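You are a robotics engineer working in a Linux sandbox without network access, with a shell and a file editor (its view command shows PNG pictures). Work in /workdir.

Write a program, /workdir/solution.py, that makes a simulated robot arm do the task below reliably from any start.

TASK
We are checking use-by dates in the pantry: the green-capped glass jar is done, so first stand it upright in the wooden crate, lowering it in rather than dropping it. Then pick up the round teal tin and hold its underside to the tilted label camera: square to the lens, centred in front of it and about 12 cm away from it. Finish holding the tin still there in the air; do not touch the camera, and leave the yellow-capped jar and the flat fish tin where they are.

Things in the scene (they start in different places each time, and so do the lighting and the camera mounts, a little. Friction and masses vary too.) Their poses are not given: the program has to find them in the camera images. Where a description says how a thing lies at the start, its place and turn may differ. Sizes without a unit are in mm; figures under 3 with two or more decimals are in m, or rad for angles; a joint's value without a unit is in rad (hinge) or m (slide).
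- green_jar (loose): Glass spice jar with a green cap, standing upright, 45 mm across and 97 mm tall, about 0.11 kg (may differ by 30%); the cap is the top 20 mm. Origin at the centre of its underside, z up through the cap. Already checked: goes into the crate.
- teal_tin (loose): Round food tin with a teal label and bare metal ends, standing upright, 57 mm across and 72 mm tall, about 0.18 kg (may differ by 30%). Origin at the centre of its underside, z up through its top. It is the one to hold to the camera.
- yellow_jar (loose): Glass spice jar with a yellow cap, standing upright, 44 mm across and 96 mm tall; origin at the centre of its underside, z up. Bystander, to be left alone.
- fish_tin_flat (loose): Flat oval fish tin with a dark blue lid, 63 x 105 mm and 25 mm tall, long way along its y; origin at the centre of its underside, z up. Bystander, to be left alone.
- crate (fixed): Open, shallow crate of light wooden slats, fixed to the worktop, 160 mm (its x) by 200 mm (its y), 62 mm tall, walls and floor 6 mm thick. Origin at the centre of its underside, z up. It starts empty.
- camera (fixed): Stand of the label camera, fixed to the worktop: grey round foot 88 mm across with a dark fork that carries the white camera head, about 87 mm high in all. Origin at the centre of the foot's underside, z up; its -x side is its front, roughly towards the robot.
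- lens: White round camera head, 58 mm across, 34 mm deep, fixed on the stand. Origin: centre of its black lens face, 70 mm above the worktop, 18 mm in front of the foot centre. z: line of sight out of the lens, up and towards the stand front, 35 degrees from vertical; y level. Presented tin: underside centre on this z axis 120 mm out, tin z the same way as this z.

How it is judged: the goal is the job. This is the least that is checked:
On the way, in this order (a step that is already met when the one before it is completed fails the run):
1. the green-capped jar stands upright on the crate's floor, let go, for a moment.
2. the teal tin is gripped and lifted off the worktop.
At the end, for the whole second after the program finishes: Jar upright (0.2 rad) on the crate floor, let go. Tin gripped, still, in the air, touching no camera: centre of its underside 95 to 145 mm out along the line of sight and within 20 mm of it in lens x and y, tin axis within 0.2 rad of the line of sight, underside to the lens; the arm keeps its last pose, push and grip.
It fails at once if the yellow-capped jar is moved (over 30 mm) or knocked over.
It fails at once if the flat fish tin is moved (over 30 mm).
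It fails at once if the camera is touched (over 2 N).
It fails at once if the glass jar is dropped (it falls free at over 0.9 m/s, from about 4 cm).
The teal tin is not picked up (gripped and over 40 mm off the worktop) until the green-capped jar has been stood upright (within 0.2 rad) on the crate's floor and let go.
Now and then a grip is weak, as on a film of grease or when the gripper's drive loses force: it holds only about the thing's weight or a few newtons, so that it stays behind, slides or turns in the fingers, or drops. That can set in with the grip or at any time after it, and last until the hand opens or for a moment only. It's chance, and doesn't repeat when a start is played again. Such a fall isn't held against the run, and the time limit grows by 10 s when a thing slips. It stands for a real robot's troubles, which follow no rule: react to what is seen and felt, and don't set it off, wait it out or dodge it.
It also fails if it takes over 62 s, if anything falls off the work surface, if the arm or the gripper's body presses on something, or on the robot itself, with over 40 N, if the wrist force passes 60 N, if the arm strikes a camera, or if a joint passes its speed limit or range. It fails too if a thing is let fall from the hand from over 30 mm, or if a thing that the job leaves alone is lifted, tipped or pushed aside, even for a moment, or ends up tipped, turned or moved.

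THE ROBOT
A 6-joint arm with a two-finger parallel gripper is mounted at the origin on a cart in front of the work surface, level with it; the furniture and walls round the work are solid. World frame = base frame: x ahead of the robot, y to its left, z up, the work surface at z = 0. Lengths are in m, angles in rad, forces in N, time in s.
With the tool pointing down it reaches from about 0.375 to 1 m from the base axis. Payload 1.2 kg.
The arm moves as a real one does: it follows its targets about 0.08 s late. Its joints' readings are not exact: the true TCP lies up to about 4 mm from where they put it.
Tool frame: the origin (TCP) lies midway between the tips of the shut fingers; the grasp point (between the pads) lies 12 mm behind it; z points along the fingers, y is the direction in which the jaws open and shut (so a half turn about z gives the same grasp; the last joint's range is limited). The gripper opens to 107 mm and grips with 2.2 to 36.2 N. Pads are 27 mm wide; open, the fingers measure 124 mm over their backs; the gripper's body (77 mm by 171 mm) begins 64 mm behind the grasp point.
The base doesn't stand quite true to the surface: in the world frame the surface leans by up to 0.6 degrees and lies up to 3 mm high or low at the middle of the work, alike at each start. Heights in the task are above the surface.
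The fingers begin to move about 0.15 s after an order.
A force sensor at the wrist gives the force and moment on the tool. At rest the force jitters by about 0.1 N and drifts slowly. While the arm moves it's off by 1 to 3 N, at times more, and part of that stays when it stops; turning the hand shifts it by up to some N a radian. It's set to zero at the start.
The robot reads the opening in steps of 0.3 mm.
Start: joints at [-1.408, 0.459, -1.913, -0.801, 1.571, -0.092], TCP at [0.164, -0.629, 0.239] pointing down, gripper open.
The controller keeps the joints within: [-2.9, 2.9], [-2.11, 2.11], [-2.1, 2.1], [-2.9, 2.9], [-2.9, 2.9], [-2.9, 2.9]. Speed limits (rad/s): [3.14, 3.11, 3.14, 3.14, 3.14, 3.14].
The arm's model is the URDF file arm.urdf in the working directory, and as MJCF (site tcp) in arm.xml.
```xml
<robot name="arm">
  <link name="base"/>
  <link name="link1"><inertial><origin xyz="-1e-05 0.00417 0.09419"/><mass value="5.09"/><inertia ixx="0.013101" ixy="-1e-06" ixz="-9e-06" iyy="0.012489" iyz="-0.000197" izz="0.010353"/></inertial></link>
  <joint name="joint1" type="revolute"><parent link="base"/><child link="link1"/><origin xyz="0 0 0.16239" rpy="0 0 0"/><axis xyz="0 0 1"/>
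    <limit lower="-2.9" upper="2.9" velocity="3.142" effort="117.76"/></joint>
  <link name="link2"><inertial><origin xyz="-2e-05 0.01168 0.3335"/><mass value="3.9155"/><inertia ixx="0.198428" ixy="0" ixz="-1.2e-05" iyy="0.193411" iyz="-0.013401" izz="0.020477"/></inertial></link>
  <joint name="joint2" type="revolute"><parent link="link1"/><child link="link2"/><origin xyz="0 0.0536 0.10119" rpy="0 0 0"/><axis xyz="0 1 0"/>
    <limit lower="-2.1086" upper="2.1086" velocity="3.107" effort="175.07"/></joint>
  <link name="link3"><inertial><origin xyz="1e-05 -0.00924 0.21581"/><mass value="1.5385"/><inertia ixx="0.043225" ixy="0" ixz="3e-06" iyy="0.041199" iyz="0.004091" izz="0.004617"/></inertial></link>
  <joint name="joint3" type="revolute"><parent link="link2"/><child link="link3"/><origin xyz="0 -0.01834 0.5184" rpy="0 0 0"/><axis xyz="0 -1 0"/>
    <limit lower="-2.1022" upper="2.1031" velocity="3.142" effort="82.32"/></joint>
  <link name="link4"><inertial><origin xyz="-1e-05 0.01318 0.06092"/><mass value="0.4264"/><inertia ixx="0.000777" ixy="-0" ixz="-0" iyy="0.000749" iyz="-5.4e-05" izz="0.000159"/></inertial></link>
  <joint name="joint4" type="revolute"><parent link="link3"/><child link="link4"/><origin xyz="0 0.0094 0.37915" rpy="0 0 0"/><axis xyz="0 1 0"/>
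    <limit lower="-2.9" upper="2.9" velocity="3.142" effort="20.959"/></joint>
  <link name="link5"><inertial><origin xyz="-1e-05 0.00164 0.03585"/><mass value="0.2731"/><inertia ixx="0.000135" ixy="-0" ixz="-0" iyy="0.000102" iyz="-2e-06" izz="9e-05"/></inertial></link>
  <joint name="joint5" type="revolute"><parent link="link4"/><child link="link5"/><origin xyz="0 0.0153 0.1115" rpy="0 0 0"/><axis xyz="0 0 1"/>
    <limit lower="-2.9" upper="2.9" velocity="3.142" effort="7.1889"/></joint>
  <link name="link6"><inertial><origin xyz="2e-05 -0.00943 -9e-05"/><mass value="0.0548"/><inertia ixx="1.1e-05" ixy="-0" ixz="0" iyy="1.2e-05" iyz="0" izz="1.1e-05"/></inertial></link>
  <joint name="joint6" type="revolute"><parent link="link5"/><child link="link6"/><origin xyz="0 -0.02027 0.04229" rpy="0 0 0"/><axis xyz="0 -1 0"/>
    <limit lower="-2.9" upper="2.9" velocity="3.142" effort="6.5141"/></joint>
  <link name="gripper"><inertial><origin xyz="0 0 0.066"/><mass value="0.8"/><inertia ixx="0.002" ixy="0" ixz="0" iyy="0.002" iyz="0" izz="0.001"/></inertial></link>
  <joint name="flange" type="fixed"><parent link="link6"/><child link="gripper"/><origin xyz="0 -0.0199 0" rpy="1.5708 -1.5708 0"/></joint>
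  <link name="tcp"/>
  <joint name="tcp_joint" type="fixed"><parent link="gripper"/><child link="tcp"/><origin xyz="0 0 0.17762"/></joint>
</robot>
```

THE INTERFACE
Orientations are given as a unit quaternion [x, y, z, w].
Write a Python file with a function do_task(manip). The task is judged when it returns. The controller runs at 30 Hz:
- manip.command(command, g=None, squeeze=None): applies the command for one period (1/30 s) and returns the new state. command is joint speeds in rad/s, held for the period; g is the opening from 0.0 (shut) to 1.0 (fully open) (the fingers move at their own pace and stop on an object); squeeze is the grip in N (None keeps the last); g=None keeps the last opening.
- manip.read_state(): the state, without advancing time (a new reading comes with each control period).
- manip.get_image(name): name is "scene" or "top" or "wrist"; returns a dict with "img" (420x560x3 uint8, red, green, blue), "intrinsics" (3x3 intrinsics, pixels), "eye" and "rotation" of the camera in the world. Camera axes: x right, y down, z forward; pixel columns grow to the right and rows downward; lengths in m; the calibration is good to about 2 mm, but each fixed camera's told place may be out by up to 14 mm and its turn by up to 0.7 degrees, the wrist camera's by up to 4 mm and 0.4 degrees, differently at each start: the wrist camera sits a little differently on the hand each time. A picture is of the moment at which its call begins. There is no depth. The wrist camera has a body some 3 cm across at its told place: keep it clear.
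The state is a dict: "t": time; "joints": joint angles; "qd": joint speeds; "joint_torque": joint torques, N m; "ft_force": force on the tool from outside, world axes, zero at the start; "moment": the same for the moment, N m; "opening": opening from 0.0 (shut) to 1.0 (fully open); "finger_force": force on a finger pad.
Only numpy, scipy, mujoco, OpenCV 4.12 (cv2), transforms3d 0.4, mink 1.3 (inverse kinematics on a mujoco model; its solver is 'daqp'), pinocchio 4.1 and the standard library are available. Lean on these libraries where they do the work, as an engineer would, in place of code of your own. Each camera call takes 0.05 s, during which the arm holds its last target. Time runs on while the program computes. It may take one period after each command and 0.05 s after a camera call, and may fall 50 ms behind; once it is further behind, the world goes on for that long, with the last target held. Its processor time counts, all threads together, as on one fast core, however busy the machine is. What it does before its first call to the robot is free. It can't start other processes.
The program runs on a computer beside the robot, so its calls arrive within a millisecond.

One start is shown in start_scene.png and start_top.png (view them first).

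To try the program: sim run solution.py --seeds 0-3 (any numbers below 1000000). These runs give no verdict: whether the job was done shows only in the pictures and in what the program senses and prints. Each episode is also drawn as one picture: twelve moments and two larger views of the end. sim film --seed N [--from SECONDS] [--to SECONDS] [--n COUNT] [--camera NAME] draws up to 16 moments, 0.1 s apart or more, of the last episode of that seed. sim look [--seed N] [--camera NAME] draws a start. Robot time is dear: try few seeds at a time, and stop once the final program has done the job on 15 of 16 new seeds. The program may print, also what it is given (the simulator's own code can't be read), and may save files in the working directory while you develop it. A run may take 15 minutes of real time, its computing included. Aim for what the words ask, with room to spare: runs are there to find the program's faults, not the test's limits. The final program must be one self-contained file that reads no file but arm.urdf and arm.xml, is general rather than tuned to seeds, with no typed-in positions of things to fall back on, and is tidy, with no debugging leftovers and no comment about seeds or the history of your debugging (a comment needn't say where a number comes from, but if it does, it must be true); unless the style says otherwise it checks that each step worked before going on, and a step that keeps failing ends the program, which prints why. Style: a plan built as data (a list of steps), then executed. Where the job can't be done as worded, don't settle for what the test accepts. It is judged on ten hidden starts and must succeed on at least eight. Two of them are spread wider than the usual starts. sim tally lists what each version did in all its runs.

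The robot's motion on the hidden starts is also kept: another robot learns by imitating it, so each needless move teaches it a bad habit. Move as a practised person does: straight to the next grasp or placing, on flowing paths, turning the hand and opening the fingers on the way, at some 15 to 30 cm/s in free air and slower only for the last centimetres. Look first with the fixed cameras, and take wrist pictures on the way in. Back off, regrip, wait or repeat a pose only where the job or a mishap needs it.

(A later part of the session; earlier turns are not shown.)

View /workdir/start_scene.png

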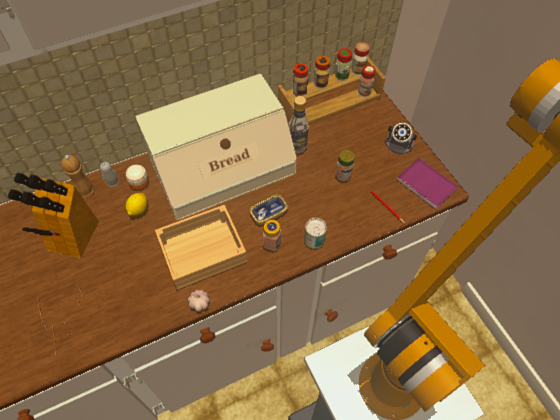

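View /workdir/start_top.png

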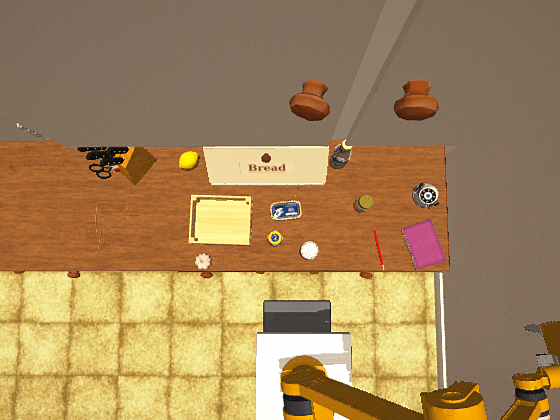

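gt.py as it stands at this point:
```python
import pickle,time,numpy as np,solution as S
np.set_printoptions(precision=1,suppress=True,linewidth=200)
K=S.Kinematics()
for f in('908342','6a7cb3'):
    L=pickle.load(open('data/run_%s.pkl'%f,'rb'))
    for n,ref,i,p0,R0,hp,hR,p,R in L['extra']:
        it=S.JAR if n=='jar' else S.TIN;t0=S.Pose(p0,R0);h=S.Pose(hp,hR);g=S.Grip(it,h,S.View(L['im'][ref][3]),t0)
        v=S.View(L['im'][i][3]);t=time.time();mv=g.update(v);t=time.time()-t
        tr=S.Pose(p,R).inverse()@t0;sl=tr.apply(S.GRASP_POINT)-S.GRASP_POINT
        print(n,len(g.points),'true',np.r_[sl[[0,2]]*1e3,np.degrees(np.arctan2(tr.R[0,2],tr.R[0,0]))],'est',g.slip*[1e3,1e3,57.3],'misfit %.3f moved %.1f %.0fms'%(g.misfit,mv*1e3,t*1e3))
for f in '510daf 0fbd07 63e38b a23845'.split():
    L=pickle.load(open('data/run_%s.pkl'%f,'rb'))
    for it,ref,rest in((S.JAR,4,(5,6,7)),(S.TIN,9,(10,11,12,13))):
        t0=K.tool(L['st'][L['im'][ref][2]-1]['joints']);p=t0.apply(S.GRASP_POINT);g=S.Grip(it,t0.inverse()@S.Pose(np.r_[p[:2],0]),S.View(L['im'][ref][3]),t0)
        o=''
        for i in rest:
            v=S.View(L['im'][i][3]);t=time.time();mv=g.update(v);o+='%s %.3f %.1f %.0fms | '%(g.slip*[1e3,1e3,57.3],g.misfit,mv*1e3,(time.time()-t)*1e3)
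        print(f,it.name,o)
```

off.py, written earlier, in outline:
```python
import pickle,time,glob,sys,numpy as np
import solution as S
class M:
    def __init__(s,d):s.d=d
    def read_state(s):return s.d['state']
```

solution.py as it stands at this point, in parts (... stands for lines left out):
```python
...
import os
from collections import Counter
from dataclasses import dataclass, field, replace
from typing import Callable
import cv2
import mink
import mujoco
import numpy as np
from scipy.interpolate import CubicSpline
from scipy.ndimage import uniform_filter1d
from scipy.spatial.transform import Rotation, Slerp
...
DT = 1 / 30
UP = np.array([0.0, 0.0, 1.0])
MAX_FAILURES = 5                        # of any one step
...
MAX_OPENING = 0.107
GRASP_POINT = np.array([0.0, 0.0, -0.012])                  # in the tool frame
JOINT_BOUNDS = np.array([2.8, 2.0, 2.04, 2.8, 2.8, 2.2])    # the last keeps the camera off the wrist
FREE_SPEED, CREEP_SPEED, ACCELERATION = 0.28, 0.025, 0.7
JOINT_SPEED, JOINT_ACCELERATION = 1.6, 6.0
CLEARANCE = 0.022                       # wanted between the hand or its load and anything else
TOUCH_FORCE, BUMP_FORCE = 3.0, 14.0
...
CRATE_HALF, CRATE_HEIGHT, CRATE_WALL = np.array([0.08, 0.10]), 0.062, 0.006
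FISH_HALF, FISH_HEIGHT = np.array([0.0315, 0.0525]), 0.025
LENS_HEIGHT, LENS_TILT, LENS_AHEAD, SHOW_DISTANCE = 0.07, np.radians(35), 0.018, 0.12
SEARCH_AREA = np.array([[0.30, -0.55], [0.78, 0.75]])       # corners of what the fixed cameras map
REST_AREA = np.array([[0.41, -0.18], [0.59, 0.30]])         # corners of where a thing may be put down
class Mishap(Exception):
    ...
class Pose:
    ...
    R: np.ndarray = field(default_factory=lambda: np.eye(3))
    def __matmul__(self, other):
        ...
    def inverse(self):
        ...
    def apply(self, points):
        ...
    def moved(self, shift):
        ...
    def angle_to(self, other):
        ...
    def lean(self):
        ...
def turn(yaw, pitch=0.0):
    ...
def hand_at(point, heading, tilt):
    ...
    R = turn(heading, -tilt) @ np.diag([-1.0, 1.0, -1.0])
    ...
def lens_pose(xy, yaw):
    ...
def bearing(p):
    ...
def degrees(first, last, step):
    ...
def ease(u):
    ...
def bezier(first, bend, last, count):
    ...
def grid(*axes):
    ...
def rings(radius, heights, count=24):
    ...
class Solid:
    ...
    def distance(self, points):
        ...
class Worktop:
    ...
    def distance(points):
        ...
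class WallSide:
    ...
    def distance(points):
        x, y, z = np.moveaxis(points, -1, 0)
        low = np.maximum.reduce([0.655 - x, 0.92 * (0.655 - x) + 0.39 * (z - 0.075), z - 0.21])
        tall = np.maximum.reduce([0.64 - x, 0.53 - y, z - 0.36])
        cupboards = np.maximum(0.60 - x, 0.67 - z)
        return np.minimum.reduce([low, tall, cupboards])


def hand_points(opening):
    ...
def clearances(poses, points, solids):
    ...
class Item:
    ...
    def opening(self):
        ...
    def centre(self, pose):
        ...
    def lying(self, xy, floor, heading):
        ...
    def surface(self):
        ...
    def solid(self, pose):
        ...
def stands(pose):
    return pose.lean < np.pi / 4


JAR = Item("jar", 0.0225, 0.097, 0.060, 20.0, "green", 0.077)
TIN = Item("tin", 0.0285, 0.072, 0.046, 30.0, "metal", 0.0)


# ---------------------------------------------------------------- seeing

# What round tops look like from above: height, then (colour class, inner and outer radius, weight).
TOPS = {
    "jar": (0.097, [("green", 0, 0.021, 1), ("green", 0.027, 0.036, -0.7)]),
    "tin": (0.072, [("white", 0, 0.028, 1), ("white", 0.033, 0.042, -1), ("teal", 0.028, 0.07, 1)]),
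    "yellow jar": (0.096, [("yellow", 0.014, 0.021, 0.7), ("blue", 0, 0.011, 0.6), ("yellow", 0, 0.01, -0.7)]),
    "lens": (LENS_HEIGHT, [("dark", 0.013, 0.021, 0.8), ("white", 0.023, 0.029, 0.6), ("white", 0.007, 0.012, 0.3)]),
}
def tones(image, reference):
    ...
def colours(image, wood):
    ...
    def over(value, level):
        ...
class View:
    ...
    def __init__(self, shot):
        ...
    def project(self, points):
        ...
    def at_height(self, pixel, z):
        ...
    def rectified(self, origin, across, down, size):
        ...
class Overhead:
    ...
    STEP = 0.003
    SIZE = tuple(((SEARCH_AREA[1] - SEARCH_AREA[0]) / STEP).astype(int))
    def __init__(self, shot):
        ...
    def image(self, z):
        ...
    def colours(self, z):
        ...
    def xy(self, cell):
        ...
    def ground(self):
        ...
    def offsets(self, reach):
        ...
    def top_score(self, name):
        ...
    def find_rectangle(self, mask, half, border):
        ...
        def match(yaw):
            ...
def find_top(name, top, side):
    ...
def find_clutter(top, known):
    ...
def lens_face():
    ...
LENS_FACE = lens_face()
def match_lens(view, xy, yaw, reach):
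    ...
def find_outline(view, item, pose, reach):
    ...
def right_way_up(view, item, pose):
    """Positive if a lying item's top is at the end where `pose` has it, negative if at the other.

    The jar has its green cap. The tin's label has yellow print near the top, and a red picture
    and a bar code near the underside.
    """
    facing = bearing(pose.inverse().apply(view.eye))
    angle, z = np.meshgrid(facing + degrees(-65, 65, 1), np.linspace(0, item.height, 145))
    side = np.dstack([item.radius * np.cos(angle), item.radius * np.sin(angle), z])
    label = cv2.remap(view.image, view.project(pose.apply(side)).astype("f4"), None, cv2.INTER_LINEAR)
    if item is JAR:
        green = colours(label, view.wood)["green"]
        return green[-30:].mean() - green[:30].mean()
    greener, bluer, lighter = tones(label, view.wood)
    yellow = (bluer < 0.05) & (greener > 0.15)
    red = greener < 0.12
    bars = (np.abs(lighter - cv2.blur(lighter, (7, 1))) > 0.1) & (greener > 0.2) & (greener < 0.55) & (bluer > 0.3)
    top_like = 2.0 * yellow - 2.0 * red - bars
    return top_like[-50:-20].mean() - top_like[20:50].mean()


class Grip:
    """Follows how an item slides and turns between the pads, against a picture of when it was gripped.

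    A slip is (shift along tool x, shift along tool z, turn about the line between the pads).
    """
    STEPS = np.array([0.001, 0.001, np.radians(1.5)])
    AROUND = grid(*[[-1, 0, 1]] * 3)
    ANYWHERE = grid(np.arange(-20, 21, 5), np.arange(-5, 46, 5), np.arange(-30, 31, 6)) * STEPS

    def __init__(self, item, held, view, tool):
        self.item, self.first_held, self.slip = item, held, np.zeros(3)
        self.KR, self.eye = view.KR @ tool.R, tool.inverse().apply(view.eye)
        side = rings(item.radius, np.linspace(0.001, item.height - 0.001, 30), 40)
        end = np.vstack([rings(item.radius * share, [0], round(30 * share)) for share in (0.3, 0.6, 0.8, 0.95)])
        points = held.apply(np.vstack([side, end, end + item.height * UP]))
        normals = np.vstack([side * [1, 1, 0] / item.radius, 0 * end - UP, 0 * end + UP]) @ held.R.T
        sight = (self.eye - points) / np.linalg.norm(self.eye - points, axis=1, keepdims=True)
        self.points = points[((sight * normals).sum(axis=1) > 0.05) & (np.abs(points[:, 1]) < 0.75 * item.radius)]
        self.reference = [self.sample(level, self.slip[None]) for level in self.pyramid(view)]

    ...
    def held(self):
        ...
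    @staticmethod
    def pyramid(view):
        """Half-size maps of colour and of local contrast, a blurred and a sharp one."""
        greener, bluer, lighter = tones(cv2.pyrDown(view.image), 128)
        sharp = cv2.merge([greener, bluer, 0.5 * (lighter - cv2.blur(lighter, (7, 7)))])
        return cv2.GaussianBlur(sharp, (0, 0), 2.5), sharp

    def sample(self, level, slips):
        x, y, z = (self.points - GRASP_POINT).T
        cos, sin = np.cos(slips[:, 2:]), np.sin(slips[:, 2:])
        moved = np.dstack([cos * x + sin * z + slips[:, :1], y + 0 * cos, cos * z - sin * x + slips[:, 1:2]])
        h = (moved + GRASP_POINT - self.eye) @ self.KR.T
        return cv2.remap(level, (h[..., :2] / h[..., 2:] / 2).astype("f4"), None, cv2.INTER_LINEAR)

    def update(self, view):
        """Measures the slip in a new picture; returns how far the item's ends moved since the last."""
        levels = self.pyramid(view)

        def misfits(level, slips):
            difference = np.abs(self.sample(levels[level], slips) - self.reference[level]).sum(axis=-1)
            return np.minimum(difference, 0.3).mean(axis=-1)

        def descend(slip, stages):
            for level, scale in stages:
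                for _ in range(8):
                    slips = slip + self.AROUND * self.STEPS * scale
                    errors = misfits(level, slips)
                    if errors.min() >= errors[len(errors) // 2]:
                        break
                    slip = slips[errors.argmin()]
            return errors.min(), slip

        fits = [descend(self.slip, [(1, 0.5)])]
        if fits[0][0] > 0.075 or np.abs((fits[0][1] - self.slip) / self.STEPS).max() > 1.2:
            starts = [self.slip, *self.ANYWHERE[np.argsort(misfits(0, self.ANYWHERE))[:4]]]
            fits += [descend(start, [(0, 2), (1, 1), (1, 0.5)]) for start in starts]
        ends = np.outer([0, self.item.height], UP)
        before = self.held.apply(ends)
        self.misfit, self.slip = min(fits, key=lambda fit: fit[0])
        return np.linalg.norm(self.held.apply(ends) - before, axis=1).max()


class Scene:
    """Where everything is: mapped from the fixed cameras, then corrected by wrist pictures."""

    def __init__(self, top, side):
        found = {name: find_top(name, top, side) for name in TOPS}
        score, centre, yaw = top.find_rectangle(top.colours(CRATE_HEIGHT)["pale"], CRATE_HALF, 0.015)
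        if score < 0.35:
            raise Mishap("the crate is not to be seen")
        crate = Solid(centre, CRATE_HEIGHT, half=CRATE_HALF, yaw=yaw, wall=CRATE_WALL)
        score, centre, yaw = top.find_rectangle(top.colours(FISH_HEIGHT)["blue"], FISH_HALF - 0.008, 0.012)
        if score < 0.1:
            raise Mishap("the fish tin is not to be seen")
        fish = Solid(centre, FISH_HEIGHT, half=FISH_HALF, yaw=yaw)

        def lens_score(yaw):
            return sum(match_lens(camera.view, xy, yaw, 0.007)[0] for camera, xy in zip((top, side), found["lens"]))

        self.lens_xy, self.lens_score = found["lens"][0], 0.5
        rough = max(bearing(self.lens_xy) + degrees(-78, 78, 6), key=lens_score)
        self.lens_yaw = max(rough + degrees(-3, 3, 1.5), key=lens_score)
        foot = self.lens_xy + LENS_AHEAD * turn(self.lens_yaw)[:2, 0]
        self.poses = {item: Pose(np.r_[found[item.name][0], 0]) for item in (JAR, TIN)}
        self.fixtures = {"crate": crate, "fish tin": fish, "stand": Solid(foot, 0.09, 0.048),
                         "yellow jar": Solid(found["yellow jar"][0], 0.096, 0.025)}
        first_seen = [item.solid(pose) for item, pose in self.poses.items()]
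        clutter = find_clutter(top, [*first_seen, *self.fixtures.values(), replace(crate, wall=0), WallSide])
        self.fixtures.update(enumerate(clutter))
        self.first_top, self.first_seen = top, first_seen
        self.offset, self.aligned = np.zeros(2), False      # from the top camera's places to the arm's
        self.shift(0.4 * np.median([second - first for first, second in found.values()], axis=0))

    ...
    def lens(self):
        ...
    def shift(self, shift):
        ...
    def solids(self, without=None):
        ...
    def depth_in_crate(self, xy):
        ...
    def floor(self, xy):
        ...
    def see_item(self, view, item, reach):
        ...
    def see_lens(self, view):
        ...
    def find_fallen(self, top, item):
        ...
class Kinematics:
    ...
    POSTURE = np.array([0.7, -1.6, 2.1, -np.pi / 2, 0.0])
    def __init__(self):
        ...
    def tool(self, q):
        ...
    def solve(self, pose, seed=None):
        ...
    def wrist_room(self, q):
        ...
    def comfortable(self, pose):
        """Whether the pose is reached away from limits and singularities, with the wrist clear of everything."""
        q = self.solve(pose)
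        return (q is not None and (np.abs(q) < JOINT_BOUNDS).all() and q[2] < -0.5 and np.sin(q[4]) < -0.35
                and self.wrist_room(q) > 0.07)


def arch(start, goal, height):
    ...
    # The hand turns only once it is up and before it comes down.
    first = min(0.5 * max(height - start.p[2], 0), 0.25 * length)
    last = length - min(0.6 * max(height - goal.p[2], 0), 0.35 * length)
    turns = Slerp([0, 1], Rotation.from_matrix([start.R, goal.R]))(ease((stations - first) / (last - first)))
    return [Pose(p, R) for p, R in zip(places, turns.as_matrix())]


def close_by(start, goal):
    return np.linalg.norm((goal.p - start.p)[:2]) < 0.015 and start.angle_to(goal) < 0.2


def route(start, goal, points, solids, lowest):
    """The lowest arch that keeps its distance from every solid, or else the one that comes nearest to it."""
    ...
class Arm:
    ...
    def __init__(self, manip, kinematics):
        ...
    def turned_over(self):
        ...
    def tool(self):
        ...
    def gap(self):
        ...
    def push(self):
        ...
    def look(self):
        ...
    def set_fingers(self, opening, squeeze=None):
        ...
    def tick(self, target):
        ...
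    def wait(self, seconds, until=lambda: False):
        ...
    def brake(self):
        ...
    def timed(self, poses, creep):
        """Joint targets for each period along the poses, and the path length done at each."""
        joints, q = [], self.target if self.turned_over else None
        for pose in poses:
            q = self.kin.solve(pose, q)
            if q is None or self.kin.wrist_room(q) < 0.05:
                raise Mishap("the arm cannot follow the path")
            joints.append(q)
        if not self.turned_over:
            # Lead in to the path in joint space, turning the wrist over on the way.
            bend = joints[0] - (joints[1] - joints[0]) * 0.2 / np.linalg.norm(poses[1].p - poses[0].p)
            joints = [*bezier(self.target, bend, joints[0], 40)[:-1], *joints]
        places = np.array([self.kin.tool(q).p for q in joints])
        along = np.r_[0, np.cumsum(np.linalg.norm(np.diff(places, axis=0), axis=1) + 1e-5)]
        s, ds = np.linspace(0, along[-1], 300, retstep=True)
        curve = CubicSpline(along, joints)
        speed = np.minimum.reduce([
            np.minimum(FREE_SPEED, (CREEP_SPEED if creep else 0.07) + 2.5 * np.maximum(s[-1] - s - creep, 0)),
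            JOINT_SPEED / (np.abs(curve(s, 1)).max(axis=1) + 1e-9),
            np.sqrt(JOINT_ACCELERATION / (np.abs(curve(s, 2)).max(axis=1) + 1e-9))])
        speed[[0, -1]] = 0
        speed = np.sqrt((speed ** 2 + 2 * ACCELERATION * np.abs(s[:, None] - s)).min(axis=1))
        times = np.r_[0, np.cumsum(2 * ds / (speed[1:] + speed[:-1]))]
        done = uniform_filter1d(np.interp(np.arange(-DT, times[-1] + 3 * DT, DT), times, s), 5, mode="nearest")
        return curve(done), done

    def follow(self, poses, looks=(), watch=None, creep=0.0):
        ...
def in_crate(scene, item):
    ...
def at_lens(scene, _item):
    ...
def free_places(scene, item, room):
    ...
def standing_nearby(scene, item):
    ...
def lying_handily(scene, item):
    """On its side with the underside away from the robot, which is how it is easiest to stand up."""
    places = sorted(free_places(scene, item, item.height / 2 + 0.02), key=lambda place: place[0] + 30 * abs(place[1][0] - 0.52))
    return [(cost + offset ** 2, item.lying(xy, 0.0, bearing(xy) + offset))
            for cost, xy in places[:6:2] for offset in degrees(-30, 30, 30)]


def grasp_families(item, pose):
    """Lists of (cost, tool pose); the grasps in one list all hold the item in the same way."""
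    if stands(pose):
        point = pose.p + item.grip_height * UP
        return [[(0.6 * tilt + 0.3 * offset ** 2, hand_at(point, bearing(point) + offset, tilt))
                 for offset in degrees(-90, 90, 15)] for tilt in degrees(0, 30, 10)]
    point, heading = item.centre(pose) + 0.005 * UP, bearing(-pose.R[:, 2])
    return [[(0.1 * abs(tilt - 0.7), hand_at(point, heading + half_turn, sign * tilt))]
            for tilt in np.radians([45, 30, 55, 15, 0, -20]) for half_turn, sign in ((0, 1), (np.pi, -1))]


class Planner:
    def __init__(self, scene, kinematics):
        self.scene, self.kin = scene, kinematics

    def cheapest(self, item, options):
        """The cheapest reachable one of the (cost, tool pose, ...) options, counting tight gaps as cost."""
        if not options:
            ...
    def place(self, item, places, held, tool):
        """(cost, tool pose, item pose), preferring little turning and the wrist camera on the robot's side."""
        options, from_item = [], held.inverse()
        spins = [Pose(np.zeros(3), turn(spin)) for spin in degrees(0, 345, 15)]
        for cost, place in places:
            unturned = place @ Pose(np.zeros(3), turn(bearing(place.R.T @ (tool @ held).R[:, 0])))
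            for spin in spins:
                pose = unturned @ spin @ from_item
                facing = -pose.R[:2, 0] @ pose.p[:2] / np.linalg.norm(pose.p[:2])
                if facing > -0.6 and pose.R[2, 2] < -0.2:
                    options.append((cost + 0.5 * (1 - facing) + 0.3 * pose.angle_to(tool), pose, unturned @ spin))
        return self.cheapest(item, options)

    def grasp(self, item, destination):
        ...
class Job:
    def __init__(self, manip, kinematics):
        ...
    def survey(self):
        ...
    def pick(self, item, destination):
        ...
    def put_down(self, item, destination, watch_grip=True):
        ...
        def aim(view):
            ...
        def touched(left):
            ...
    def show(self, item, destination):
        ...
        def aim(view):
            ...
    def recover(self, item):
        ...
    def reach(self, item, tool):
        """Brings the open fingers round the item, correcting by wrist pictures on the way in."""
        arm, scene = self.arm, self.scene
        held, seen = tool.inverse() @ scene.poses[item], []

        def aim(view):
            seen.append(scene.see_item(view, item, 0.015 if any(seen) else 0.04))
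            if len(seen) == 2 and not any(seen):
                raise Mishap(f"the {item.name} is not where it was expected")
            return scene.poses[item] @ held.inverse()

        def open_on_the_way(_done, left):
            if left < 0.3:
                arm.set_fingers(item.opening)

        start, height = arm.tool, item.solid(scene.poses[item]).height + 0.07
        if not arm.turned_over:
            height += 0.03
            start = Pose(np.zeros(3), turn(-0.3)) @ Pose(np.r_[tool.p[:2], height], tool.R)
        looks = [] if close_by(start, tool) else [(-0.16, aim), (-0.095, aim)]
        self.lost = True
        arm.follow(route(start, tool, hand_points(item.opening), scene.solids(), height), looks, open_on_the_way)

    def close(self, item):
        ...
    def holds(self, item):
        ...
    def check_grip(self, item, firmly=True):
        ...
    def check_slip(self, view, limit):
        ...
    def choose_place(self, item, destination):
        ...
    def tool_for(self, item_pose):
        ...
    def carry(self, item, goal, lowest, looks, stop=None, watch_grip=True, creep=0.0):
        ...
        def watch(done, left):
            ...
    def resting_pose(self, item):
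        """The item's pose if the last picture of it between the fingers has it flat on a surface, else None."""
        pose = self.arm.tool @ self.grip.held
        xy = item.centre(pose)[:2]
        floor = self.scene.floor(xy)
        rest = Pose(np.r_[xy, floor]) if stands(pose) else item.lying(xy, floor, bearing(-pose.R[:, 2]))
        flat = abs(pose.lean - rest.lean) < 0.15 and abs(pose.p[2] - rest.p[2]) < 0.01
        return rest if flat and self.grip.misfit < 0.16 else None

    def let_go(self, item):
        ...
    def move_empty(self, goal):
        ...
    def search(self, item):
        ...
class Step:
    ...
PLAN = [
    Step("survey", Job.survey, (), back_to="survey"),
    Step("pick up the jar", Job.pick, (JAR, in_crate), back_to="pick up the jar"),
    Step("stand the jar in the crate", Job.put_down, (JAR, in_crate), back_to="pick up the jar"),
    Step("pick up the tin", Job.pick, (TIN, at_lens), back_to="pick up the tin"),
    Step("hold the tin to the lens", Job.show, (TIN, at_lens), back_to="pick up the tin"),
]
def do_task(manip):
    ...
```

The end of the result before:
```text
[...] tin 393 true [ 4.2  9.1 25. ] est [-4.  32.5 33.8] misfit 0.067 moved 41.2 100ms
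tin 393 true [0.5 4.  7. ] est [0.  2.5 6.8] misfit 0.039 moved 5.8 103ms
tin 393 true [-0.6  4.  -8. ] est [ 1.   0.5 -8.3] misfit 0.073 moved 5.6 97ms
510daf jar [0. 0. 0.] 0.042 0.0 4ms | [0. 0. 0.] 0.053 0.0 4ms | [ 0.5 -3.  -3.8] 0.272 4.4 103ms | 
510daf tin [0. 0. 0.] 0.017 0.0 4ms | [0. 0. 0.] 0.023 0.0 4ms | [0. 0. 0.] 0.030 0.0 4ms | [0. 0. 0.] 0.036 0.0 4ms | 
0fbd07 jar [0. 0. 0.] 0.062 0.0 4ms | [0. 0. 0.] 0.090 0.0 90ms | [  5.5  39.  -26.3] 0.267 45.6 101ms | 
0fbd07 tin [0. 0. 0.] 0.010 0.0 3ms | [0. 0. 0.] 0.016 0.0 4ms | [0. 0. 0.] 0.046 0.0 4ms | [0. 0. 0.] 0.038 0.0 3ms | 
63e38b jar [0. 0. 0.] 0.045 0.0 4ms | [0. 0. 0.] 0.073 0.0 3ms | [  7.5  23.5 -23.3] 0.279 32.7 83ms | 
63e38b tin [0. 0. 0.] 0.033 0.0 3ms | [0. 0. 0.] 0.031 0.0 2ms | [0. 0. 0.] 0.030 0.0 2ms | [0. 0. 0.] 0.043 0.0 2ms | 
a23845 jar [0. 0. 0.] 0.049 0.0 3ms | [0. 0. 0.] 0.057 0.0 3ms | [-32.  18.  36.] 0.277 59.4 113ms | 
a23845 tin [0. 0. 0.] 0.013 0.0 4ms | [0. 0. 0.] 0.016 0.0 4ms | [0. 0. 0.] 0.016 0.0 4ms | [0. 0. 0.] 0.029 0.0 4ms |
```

```bash
cd /workdir; python3 - <<'E'
s=open('solution.py').read()
a=s.index("    STEPS = np.array([0.001");b=s.index("    def __init__(self, item, held, view")
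s=s[:a]+'''    # Search steps: coarse along the camera's line of sight, fine across it.
    AROUND = grid(*[[-1, 0, 1]] * 3) @ np.array([[-0.001, 0.0017, 0], [0.0007, 0.0004, 0], [0, 0, 0.025]])
    ANYWHERE = grid(np.linspace(-0.02, 0.02, 9), np.linspace(-0.005, 0.045, 11), degrees(-45, 45, 9))
    GOOD_FIT, NO_FIT = 0.11, 0.2

'''+s[b:]
s=s.replace("self.item, self.first_held, self.slip = item, held, np.zeros(3)","self.item, self.first_held, self.slip, self.in_view = item, held, np.zeros(3), True")
s=s.replace('''    def sample(self, level, slips):
        x, y, z = (self.points - GRASP_POINT).T''','''    def sample(self, level, slips, stride=1):
        x, y, z = (self.points[::stride] - GRASP_POINT).T''')
s=s.replace('''        def misfits(level, slips):
            difference = np.abs(self.sample(levels[level], slips) - self.reference[level]).sum(axis=-1)
            return np.minimum(difference, 0.3).mean(axis=-1)
''','''        def misfits(level, slips, stride=1):
            difference = np.abs(self.sample(levels[level], slips, stride) - self.reference[level][:, ::stride])
            return np.minimum(difference @ np.ones(3, "f4"), 0.3).mean(axis=-1)
''')
s=s.replace("self.AROUND * self.STEPS * scale","self.AROUND * scale")
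a=s.index("        fits = [descend(self.slip");b=s.index("class Scene:")
s=s[:a]+'''        misfit, slip = descend(self.slip, [(1, 1), (1, 0.4)])
        if misfit > self.GOOD_FIT or (np.abs(slip - self.slip) > [0.001, 0.001, 0.015]).any():
            starts = [self.slip, *self.ANYWHERE[np.argsort(misfits(0, self.ANYWHERE, 3))[:4]]]
            fits = [descend(start, [(0, 2), (1, 1), (1, 0.4)]) for start in starts]
            misfit, slip = min([(misfit, slip), *fits], key=lambda fit: fit[0])
        self.in_view = misfit < self.NO_FIT
        if not self.in_view:
            return np.inf
        ends = np.outer([0, self.item.height], UP)
        before, self.slip = self.held.apply(ends), slip
        return np.linalg.norm(self.held.apply(ends) - before, axis=1).max()


'''+s[b:]
s=s.replace("flat and self.grip.misfit < 0.16","flat and self.grip.in_view")
open('solution.py','w').write(s)
E
sed -i 's/g.misfit/g.in_view/g' gt.py; python3 gt.py
cat > plan.py <<'E'
import pickle,time,sys,numpy as np,solution as S,copy,collections
from dataclasses import replace
from off import M
np.set_printoptions(precision=3,suppress=True,linewidth=200)
j=S.Job(M(pickle.load(open('data/s0.pkl','rb'))),S.Kinematics());j.survey();sc=j.scene;K=j.arm.kin;q0=j.arm.target.copy()
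rng=np.random.default_rng(0);U=rng.uniform
def layout():
    while 1:
        c=S.Solid(np.array([U(.49,.59),U(.22,.55)]),.062,half=S.CRATE_HALF,yaw=U(-.5,.5),wall=.006)
        l=np.array([U(.55,.68),U(-.38,-.11)]);ly=U(-1.15,-.3);ft=l+.018*S.turn(ly)[:2,0]
        P=[np.array([U(.39,.61),U(-.19,.26)]) for _ in range(4)];R=[.0225,.0285,.025,.05]
        if all(np.linalg.norm(P[a]-P[b])>R[a]+R[b]+.025 for a in range(4) for b in range(a)) and all(replace(c,wall=0).distance(np.r_[p,0])>r+.025 and np.linalg.norm(p-ft)>r+.06 for p,r in zip(P,R)):break
    sc.poses={S.JAR:S.Pose(np.r_[P[0],0]),S.TIN:S.Pose(np.r_[P[1],0])};sc.lens_xy=l;sc.lens_yaw=ly
    sc.fixtures={'crate':c,'fish tin':S.Solid(P[3],.025,half=S.FISH_HALF,yaw=U(-.4,.4)),'stand':S.Solid(ft,.09,.048),'yellow jar':S.Solid(P[2],.096,.025),0:S.Solid(np.array([.39,.345]),.05,.027)}
class G: pass
stat=collections.Counter();mins=[]
def run(poses,pts,solids,creep=0):
    path,_=j.arm.timed(poses,creep);j.arm.target=path[-1]
    g=S.clearances([K.tool(q) for q in path[::2]],pts,solids[:-1])
    mins.append((g.min(),min(K.wrist_room(q) for q in path[::3]),abs(path[:,2]).max(),abs(path[:,3]).max(),abs(path[:,5]).max(),abs(np.diff(path,axis=0)).max()*30))
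def cycle(it,dest):
    for goal in (dest,S.standing_nearby,S.lying_handily):
        tool=j.planner.grasp(it,goal)
        if tool:break
    else: raise S.Mishap('nograsp')
    a=j.arm;start,h=a.tool,it.solid(sc.poses[it]).height+.07
    if not a.turned_over: h+=.03;start=S.Pose(np.zeros(3),S.turn(-.3))@S.Pose(np.r_[tool.p[:2],h],tool.R)
    hp=S.hand_points(it.opening);run(S.route(start,tool,hp,sc.solids(),h),hp,sc.solids())
    held=tool.inverse()@sc.poses[it];_,t2,ip=j.planner.place(it,goal(sc,it),held,a.tool)
    pts=np.vstack([S.hand_points(2*it.radius),held.apply(it.surface())])
    run(S.route(a.tool,t2,pts,sc.solids(it),a.tool.p[2]+.07 if goal is S.at_lens else t2.p[2]+.08),pts,sc.solids(it));sc.poses[it]=ip
    return goal
mode=sys.argv[1];T=[]
for n in range(int(sys.argv[2])):
    layout();j.arm.target=q0.copy();seq=[]
    its=((S.JAR,S.in_crate),(S.TIN,S.at_lens))
    if mode!='up':
        it=S.JAR if mode=='jar' else S.TIN;its=[x for x in its if x[0] is it];p=sc.poses[it].p
        sc.poses[it]=it.lying(p[:2],0,U(-np.pi,np.pi));j.arm.target=K.solve(S.hand_at(p*1.04+.17*S.UP,S.bearing(p),.2))
        if j.arm.target is None: stat['nohover']+=1;continue
    p0={k.name:v.p for k,v in sc.poses.items()};t=time.time()
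    try:
        for it,dest in its:
            for _ in range(4):
                g=cycle(it,dest);seq.append(g.__name__)
                if g is dest:break
    except S.Mishap as e:
        seq.append(str(e))
    T.append(time.time()-t)
    if mode=='up' and seq!=['in_crate','at_lens']: print(seq,p0,sc.fixtures['crate'].centre,sc.lens_xy,sc.lens_yaw,sc.fixtures['yellow jar'].centre)
    stat[tuple(seq)]+=1
for k,v in stat.most_common():print(v,k)
m=np.array(mins);print('min',m.min(0),'p5',np.percentile(m,5,axis=0),'max',m.max(0),'time',np.mean(T),max(T))
E
(python3 plan.py up 200 >p1 2>&1 & python3 plan.py jar 80 >p2 2>&1 & python3 plan.py tin 80 >p3 2>&1; wait); cat p1 p2 p3
```

```text
jar 391 true [-0.  0.  0.] est [0. 0. 0.] misfit 1.000 moved 0.0 6ms
jar 391 true [0.5 3.  0. ] est [0.2 3.  0. ] misfit 1.000 moved 3.0 72ms
jar 391 true [1.2 6.9 0. ] est [1.2 7.5 0. ] misfit 1.000 moved 7.6 66ms
jar 391 true [ 3.1 17.7  0. ] est [ 3.8 18.9  0. ] misfit 1.000 moved 19.3 82ms
jar 391 true [ 5.7 32.5  0. ] est [ 5.8 36.7  0.6] misfit 1.000 moved 37.1 65ms
jar 391 true [ 7.5 18.5 12. ] est [ 4.3 29.6 14.6] misfit 1.000 moved 32.7 77ms
jar 391 true [ 5.7  8.2 25. ] est [ 5.3  4.  24.1] misfit 1.000 moved 29.1 73ms
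jar 391 true [1.2 3.8 7. ] est [0.8 1.8 6.6] misfit 1.000 moved 7.5 76ms
jar 391 true [ 0.1  4.  -8. ] est [-0.   4.7 -8.1] misfit 1.000 moved 10.2 91ms
tin 393 true [ 0.  0. -0.] est [0. 0. 0.] misfit 1.000 moved 0.0 3ms
tin 393 true [-0.  3.  0.] est [0.3 2.9 0. ] misfit 1.000 moved 2.9 61ms
tin 393 true [-0.  7.  0.] est [0.2 7.4 0. ] misfit 1.000 moved 7.4 50ms
tin 393 true [-0. 18.  0.] est [ 0.3 19.2  0. ] misfit 1.000 moved 19.2 58ms
tin 393 true [-0. 33.  0.] est [-0.7 37.8  0.6] misfit 1.000 moved 37.8 71ms
tin 393 true [ 4.2 19.6 12. ] est [ 4.1 20.8 12.4] misfit 1.000 moved 24.2 69ms
tin 393 true [ 4.2  9.1 25. ] est [ 4.1  9.5 26.1] misfit 1.000 moved 24.8 66ms
tin 393 true [0.5 4.  7. ] est [0.  4.  7.2] misfit 1.000 moved 6.8 54ms
tin 393 true [-0.6  4.  -8. ] est [-2.6  8.7 -7.6] misfit 1.000 moved 12.0 43ms
jar 393 true [-0. -0.  0.] est [-0.6  1.   0. ] misfit 1.000 moved 1.2 48ms
jar 393 true [0.5 3.  0. ] est [0.  3.2 0. ] misfit 1.000 moved 3.2 54ms
jar 393 true [1.2 6.9 0. ] est [ 0.1 10.   0.6] misfit 1.000 moved 10.1 53ms
jar 393 true [ 3.1 17.7  0. ] est [ 2.7 21.5  0.6] misfit 1.000 moved 21.7 51ms
jar 393 true [ 5.7 32.5  0. ] est [ 5.7 35.   0.6] misfit 1.000 moved 35.4 58ms
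jar 393 true [ 7.5 18.5 12. ] est [ 5.9 23.7 13.7] misfit 1.000 moved 27.7 56ms
jar 393 true [ 5.7  8.2 25. ] est [ 2.4 19.1 29.3] misfit 1.000 moved 30.7 63ms
jar 393 true [1.2 3.8 7. ] est [0.7 3.6 7.2] misfit 1.000 moved 8.2 56ms
jar 393 true [ 0.1  4.  -8. ] est [-1.6  7.2 -7.7] misfit 1.000 moved 12.6 53ms
tin 393 true [ 0.  0. -0.] est [0. 0. 0.] misfit 1.000 moved 0.0 6ms
tin 393 true [-0.  3.  0.] est [0.3 2.9 0. ] misfit 1.000 moved 2.9 50ms
tin 393 true [-0.  7.  0.] est [0.3 7.  0. ] misfit 1.000 moved 7.0 38ms
tin 393 true [-0. 18.  0.] est [ 0.8 18.2  0. ] misfit 1.000 moved 18.2 43ms
tin 393 true [-0. 33.  0.] est [ 0.4 34.3  0. ] misfit 1.000 moved 34.3 48ms
tin 393 true [ 4.2 19.6 12. ] est [ 2.8 22.9 12.9] misfit 1.000 moved 25.4 62ms
tin 393 true [ 4.2  9.1 25. ] est [-2.4 27.  32. ] misfit 1.000 moved 34.9 59ms
tin 393 true [0.5 4.  7. ] est [-0.6  4.2  7.2] misfit 1.000 moved 6.4 52ms
tin 393 true [-0.6  4.  -8. ] est [ 0.1  3.3 -8.6] misfit 1.000 moved 7.3 66ms
510daf jar [0. 0. 0.] 1.000 0.0 4ms | [0. 0. 0.] 1.000 0.0 4ms | [0. 0. 0.] 0.000 inf 68ms | 
510daf tin [0. 0. 0.] 1.000 0.0 5ms | [0. 0. 0.] 1.000 0.0 4ms | [0. 0. 0.] 1.000 0.0 4ms | [0. 0. 0.] 1.000 0.0 4ms | 
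0fbd07 jar [0. 0. 0.] 1.000 0.0 4ms | [0. 0. 0.] 1.000 0.0 4ms | [0. 0. 0.] 0.000 inf 62ms | 
0fbd07 tin [0. 0. 0.] 1.000 0.0 4ms | [0. 0. 0.] 1.000 0.0 4ms | [-0.4  0.7  0. ] 1.000 0.8 5ms | [0. 0. 0.] 1.000 0.8 4ms | 
63e38b jar [ 0.1 -0.8 -0.6] 1.000 1.0 5ms | [ 0.5 -1.5 -0.6] 1.000 0.8 5ms | [ 0.5 -1.5 -0.6] 0.000 inf 56ms | 
63e38b tin [0. 0. 0.] 1.000 0.0 4ms | [0. 0. 0.] 1.000 0.0 4ms | [0. 0. 0.] 1.000 0.0 4ms | [0. 0. 0.] 1.000 0.0 4ms | 
a23845 jar [0. 0. 0.] 1.000 0.0 4ms | [0. 0. 0.] 1.000 0.0 4ms | [0. 0. 0.] 0.000 inf 63ms | 
a23845 tin [0. 0. 0.] 1.000 0.0 3ms | [0. 0. 0.] 1.000 0.0 4ms | [0. 0. 0.] 1.000 0.0 4ms | [0. 0. 0.] 1.000 0.0 4ms | 
['the arm cannot follow the path'] {'jar': array([ 0.454, -0.023,  0.   ]), 'tin': array([0.498, 0.085, 0.   ])} [0.583 0.529] [ 0.56  -0.134] -0.6127494246943365 [ 0.406 -0.085]
['the arm cannot follow the path'] {'jar': array([ 0.44, -0.17,  0.  ]), 'tin': array([ 0.496, -0.008,  0.   ])} [0.563 0.483] [ 0.608 -0.227] -0.40507475542072724 [0.491 0.199]
['the arm cannot follow the path'] {'jar': array([0.562, 0.175, 0.   ]), 'tin': array([ 0.506, -0.086,  0.   ])} [0.49  0.534] [ 0.596 -0.24 ] -1.1251199317033995 [0.391 0.155]
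['in_crate', 'the arm cannot follow the path'] {'jar': array([0.396, 0.135, 0.   ]), 'tin': array([0.582, 0.154, 0.   ])} [0.491 0.535] [ 0.643 -0.266] -0.36211267320553797 [0.529 0.066]
['in_crate', 'the arm cannot follow the path'] {'jar': array([0.586, 0.074, 0.   ]), 'tin': array([ 0.488, -0.132,  0.   ])} [0.518 0.532] [ 0.637 -0.363] -0.40881854606220536 [0.414 0.02 ]
195 ('in_crate', 'at_lens')
3 ('the arm cannot follow the path',)
2 ('in_crate', 'the arm cannot follow the path')
min [-0.009  0.049  1.214  1.842  0.102  0.403] p5 [0.014 0.061 1.417 1.98  0.141 0.499] max [0.088 0.18  2.039 2.686 1.727 1.699] time 0.15309617519378663 0.25535035133361816
Traceback (most recent call last):
  File "/workdir/plan.py", line 45, in <module>
    g=cycle(it,dest);seq.append(g.__name__)
  File "/workdir/plan.py", line 29, in cycle
    held=tool.inverse()@sc.poses[it];_,t2,ip=j.planner.place(it,goal(sc,it),held,a.tool)
                                     ^^^^^^^
TypeError: cannot unpack non-iterable NoneType object
36 ('at_lens',)
34 ('nograsp',)
7 ('lying_handily', 'at_lens')
2 ('lying_handily', 'lying_handily', 'lying_handily', 'lying_handily')
1 ('the arm cannot follow the path',)
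min [0.001 0.067 1.443 1.947 0.105 0.   ] p5 [0.001 0.074 1.446 2.037 0.109 0.619] max [0.053 0.153 2.075 2.799 2.134 1.651] time 0.10204601287841797 0.6500909328460693
```

```bash
cd /workdir; python3 - <<'E'
s=open('solution.py').read()
s=s.replace("[0.64 - x, 0.53 - y, z - 0.36]","[0.65 - x, 0.55 - y, z - 0.36]").replace("wrist_room(q) < 0.05","wrist_room(q) < 0.04")
a=s.index("        spins = [Pose(np.zeros(3)");b=s.index("        return self.cheapest(item, options)")
s=s[:a]+'''        spins = [Pose(np.zeros(3), turn(spin)) for spin in degrees(0, 345, 15)]
        for cost, place in places:
            unturned = Pose(np.zeros(3), turn(bearing(place.R.T @ (tool @ held).R[:, 0])))
            for spin in (unturned, *spins):
                pose = place @ spin @ from_item
                facing = -pose.R[:2, 0] @ pose.p[:2] / np.linalg.norm(pose.p[:2])
                if facing > -0.6 and pose.R[2, 2] < -0.2:
                    options.append((cost + 0.5 * (1 - facing) + 0.3 * pose.angle_to(tool), pose, place @ spin))
'''+s[b:]
a=s.index("    point, heading = item.centre(pose) + 0.005");b=s.index("class Planner:")
s=s[:a]+'''    middle, heading, families = item.centre(pose), bearing(-pose.R[:, 2]), []
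    for tilt in np.radians([45, 30, 55, 15, 0]):
        for half_turn, sign in ((0, 1), (np.pi, -1)):
            families.append([])
            for roll in degrees(-24, 24, 12):
                # Rolled about the item's axis, and only as deep as keeps the fingers off the surface.
                R = Rotation.from_rotvec(roll * pose.R[:, 2]).as_matrix() @ hand_at(middle, heading + half_turn, sign * tilt).R
                dip = -(hand_points(item.opening) @ R[2]).min()
                past_axis = min(0.012, (item.radius - dip - 0.004) / -R[2, 2])
                if past_axis > 0.001:
                    cost = 0.1 * abs(tilt - 0.7) + abs(roll)
                    families[-1].append((cost, Pose(middle + past_axis * R[:, 2], R)))
    return families


'''+s[b:]
s=s.replace("> 0][:40]","> 0][:60]")
s=s.replace("all hold the item in the same way.","all hold the item at the same angle.")
open('solution.py','w').write(s)
s=open('plan.py').read()
s=s.replace("        sc.poses[it]=it.lying(p[:2],0,U(-np.pi,np.pi));","        hd=U(-np.pi,np.pi);sc.poses[it]=it.lying(p[:2],0,hd)\n        if S.clearances([sc.poses[it]],it.surface(),sc.solids(it)[:-1]).min()<.003: continue\n        ")
s=s.replace("    stat[tuple(seq)]+=1","""    if mode!='up' and seq[-1] not in('in_crate','at_lens'): print(seq,p[:2],round(np.degrees(hd)),S.clearances([it.lying(p[:2],0,hd)],it.surface(),sc.solids(it)[:-1]).min().round(3))
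    stat[tuple(seq)]+=1""")
s=s.replace("    mins.append(","    if g.min()<.004: print('tight',g.min().round(3),np.unravel_index(g.argmin(),g.shape),g.shape,poses[0].p,poses[-1].p)\n    mins.append(")
open('plan.py','w').write(s)
E
(python3 plan.py up 200 >p1 2>&1 & python3 plan.py jar 80 >p2 2>&1 & python3 plan.py tin 80 >p3 2>&1; wait); cat p1; grep -v tight p2 p3 -h
```

```text
tight -0.014 (np.int64(7), np.int64(53)) (8, 91) [0.65  0.064 0.197] [0.602 0.253 0.048]
['the arm cannot follow the path'] {'jar': array([0.599, 0.253, 0.   ]), 'tin': array([0.523, 0.219, 0.   ])} [0.495 0.52 ] [ 0.556 -0.17 ] -0.8767122085441017 [ 0.469 -0.066]
tight 0.004 (np.int64(5), np.int64(37)) (8, 47) [0.534 0.532 0.055] [0.6   0.018 0.035]
tight 0.001 (np.int64(4), np.int64(76)) (8, 80) [ 0.533 -0.321  0.197] [ 0.604 -0.149  0.049]
tight 0.003 (np.int64(5), np.int64(40)) (8, 41) [0.555 0.48  0.055] [0.609 0.052 0.035]
tight 0.003 (np.int64(4), np.int64(1)) (7, 26) [0.609 0.052 0.035] [ 0.526 -0.158  0.198]
tight -0.013 (np.int64(7), np.int64(53)) (8, 91) [0.653 0.051 0.197] [0.609 0.241 0.048]
199 ('in_crate', 'at_lens')
1 ('the arm cannot follow the path',)
min [-0.014  0.046  1.104  1.842  0.099  0.406] p5 [0.014 0.064 1.411 1.991 0.137 0.506] max [0.088 0.181 2.038 2.735 1.727 1.695] time 0.15400598287582398 0.3117103576660156
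['the arm cannot follow the path'] [ 0.417 -0.156] -52 0.049
['the arm cannot follow the path'] [0.499 0.023] -36 0.071
['nograsp'] [ 0.474 -0.08 ] -170 0.031
['nograsp'] [0.43  0.162] -135 0.008
['nograsp'] [ 0.532 -0.094] -168 0.031
['nograsp'] [ 0.605 -0.14 ] -114 0.01
['nograsp'] [0.455 0.017] 130 0.018
['nograsp'] [ 0.455 -0.146] 145 0.047
['nograsp'] [0.393 0.177] 151 0.06
['the arm cannot follow the path'] [ 0.509 -0.097] -57 0.009
['nograsp'] [0.588 0.075] 114 0.027
['nograsp'] [0.476 0.02 ] 142 0.044
['the arm cannot follow the path'] [ 0.478 -0.177] -73 0.049
['nograsp'] [ 0.524 -0.11 ] 179 0.018
['nograsp'] [ 0.54  -0.093] -158 0.026
['nograsp'] [ 0.426 -0.014] -164 0.069
['nograsp'] [0.567 0.144] 99 0.059
['nograsp'] [ 0.415 -0.155] -153 0.08
['nograsp'] [0.489 0.199] 148 0.081
['nograsp'] [0.516 0.031] 151 0.023
['nograsp'] [ 0.458 -0.092] -145 0.049
['nograsp'] [0.423 0.065] 134 0.048
['nograsp'] [ 0.436 -0.019] -149 0.059
['nograsp'] [ 0.447 -0.156] -139 0.003
36 ('in_crate',)
20 ('nograsp',)
7 ('lying_handily', 'in_crate')
5 ('standing_nearby', 'in_crate')
4 ('the arm cannot follow the path',)
1 ('lying_handily', 'standing_nearby', 'in_crate')
min [0.    0.067 1.396 1.887 0.106 0.603] p5 [0.001 0.074 1.492 1.989 0.129 0.769] max [0.041 0.142 2.05  2.697 2.189 1.679] time 0.16875081192957211 0.6302106380462646
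['nograsp'] [ 0.593 -0.122] 144 0.016
['nograsp'] [ 0.455 -0.001] -170 0.031
['nograsp'] [0.45  0.065] -135 0.035
['nograsp'] [ 0.419 -0.134] -168 0.06
['nograsp'] [ 0.578 -0.142] 108 0.031
['the arm cannot follow the path'] [0.582 0.242] 92 0.027
['nograsp'] [ 0.51 -0.06] 130 0.036
['nograsp'] [0.541 0.017] 145 0.024
['nograsp'] [0.451 0.188] 129 0.029
['nograsp'] [0.526 0.083] 151 0.064
['nograsp'] [ 0.543 -0.103] 114 0.043
['nograsp'] [ 0.578 -0.164] 142 0.01
['nograsp'] [ 0.562 -0.043] 179 0.017
['nograsp'] [0.44  0.158] -158 0.056
['nograsp'] [0.54  0.143] -164 0.037
['nograsp'] [ 0.601 -0.087] 99 0.02
['nograsp'] [ 0.577 -0.15 ] -153 0.009
['nograsp'] [0.585 0.154] -30 0.024
['nograsp'] [ 0.588 -0.094] 148 0.021
['lying_handily', 'lying_handily', 'lying_handily', 'lying_handily'] [0.431 0.238] 151 0.033
['nograsp'] [ 0.52 -0.17] -145 0.049
['nograsp'] [0.603 0.205] 134 0.007
['nograsp'] [ 0.501 -0.132] 97 0.017
['nograsp'] [0.606 0.149] 57 0.005
['nograsp'] [0.441 0.095] -126 0.022
['nograsp'] [0.531 0.144] -139 0.019
['nograsp'] [ 0.404 -0.012] 111 0.01
45 ('at_lens',)
25 ('nograsp',)
7 ('lying_handily', 'at_lens')
1 ('the arm cannot follow the path',)
1 ('lying_handily', 'lying_handily', 'lying_handily', 'lying_handily')
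min [0.    0.068 1.34  1.67  0.104 0.   ] p5 [0.002 0.073 1.493 2.044 0.135 0.721] max [0.055 0.149 2.076 2.79  2.195 1.651] time 0.143164224262479 1.0580923557281494
```

```bash
cd /workdir; python3 - <<'E'
s=open('solution.py').read()
s=s.replace("np.radians([45, 30, 55, 15, 0])","np.radians([45, 30, 55, 15, 0, -15, -30])")
s=s.replace("offset in degrees(-30, 30, 30)]","offset in degrees(-90, 90, 30)]")
s=s.replace("[(cost + offset ** 2, item.lying","[(cost + 3 * offset ** 2, item.lying")
s=s.replace("self.wrist_room(q) > 0.07","self.wrist_room(q) > 0.067")
a=s.index("        joints, q = [], self.target if");b=s.index("        if not self.turned_over:\n            # Lead")
s=s[:a]+'''        joints = [self.target if self.turned_over else self.kin.solve(poses[0])]
        for pose in poses[1:]:
            q = self.kin.solve(pose, joints[-1])
            if q is not None and abs(q[2]) < 2.07:      # poses just beyond the elbow's range are bridged
                joints.append(q)
        if q is None or joints[0] is None or len(joints) < len(poses) / 2 or min(map(self.kin.wrist_room, joints[1:])) < 0.04:
            raise Mishap("the arm cannot follow the path")
'''+s[b:]
s=s.replace('''        if not arm.turned_over:
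            height += 0.03
            start = Pose(np.zeros(3), turn(-0.3)) @ Pose(np.r_[tool.p[:2], height], tool.R)
''','''        if not arm.turned_over:
            height += 0.03
            start = entry(tool, height)
''')
s=s.replace('''def close_by(''','''def entry(goal, height):
    """Where the first reach, which comes from the right, has the hand turned over and ready."""
    xy = goal.p[:2] * min(1, 0.56 / np.linalg.norm(goal.p[:2]))
    return Pose(np.zeros(3), turn(-0.3)) @ Pose(np.r_[xy, height], goal.R)


def close_by(''')
open('solution.py','w').write(s)
s=open('plan.py').read()
s=s.replace("S.Pose(np.zeros(3),S.turn(-.3))@S.Pose(np.r_[tool.p[:2],h],tool.R)","S.entry(tool,h)")
open('plan.py','w').write(s)
E
(python3 plan.py up 300 >p1 2>&1 & python3 plan.py jar 80 >p2 2>&1 & python3 plan.py tin 80 >p3 2>&1; wait); cat p1; grep -v tight p2 p3 -h
```

```text
['the arm cannot follow the path'] {'jar': array([0.599, 0.253, 0.   ]), 'tin': array([0.523, 0.219, 0.   ])} [0.495 0.52 ] [ 0.556 -0.17 ] -0.8767122085441017 [ 0.469 -0.066]
tight 0.004 (np.int64(5), np.int64(37)) (8, 47) [0.534 0.532 0.055] [0.6   0.018 0.035]
tight 0.001 (np.int64(4), np.int64(74)) (8, 78) [ 0.48  -0.289  0.197] [ 0.604 -0.149  0.049]
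tight 0.003 (np.int64(5), np.int64(40)) (8, 41) [0.555 0.48  0.055] [0.609 0.052 0.035]
tight 0.003 (np.int64(4), np.int64(1)) (7, 26) [0.609 0.052 0.035] [ 0.526 -0.158  0.198]
['in_crate', 'the arm cannot follow the path'] {'jar': array([0.608, 0.083, 0.   ]), 'tin': array([ 0.424, -0.062,  0.   ])} [0.492 0.545] [ 0.666 -0.241] -0.3565428866378796 [0.488 0.209]
298 ('in_crate', 'at_lens')
1 ('the arm cannot follow the path',)
1 ('in_crate', 'the arm cannot follow the path')
min [0.001 0.042 1.084 1.842 0.101 0.406] p5 [0.014 0.063 1.406 1.992 0.138 0.508] max [0.088 0.181 2.039 2.735 1.727 1.658] time 0.15775727113087973 0.2571439743041992
['the arm cannot follow the path'] [ 0.417 -0.156] -52 0.049
['the arm cannot follow the path'] [0.499 0.023] -36 0.071
['nograsp'] [ 0.605 -0.14 ] -114 0.01
['lying_handily', 'the arm cannot follow the path'] [0.455 0.017] 130 0.018
['the arm cannot follow the path'] [ 0.509 -0.097] -57 0.009
['the arm cannot follow the path'] [ 0.478 -0.177] -73 0.049
['lying_handily', 'the arm cannot follow the path'] [ 0.54  -0.093] -158 0.026
['nograsp'] [0.567 0.144] 99 0.059
['lying_handily', 'the arm cannot follow the path'] [0.516 0.031] 151 0.023
['lying_handily', 'the arm cannot follow the path'] [ 0.458 -0.092] -145 0.049
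['lying_handily', 'the arm cannot follow the path'] [ 0.447 -0.156] -139 0.003
37 ('in_crate',)
17 ('lying_handily', 'in_crate')
5 ('lying_handily', 'the arm cannot follow the path')
4 ('standing_nearby', 'in_crate')
4 ('the arm cannot follow the path',)
2 ('nograsp',)
2 ('lying_handily', 'lying_handily', 'in_crate')
1 ('lying_handily', 'lying_handily', 'standing_nearby', 'in_crate')
1 ('lying_handily', 'standing_nearby', 'in_crate')
min [0.    0.049 1.396 1.866 0.106 0.603] p5 [0.001 0.069 1.506 1.989 0.13  0.913] max [0.051 0.146 2.05  2.729 2.189 1.692] time 0.305424791492828 1.280921220779419
['the arm cannot follow the path'] [0.582 0.242] 92 0.027
['lying_handily', 'the arm cannot follow the path'] [ 0.51 -0.06] 130 0.036
['lying_handily', 'the arm cannot follow the path'] [ 0.562 -0.043] 179 0.017
['nograsp'] [ 0.601 -0.087] 99 0.02
['nograsp'] [ 0.577 -0.15 ] -153 0.009
['nograsp'] [0.585 0.154] -30 0.024
['nograsp'] [ 0.588 -0.094] 148 0.021
['lying_handily', 'lying_handily', 'lying_handily', 'lying_handily'] [0.431 0.238] 151 0.033
['nograsp'] [0.606 0.149] 57 0.005
45 ('at_lens',)
22 ('lying_handily', 'at_lens')
5 ('nograsp',)
3 ('lying_handily', 'lying_handily', 'at_lens')
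2 ('lying_handily', 'the arm cannot follow the path')
1 ('the arm cannot follow the path',)
1 ('lying_handily', 'lying_handily', 'lying_handily', 'lying_handily')
min [-0.002  0.058  1.284  1.67   0.104  0.   ] p5 [0.002 0.069 1.454 2.044 0.144 0.852] max [0.055 0.149 2.075 2.802 2.322 1.688] time 0.3046608212627942 1.6782946586608887
```

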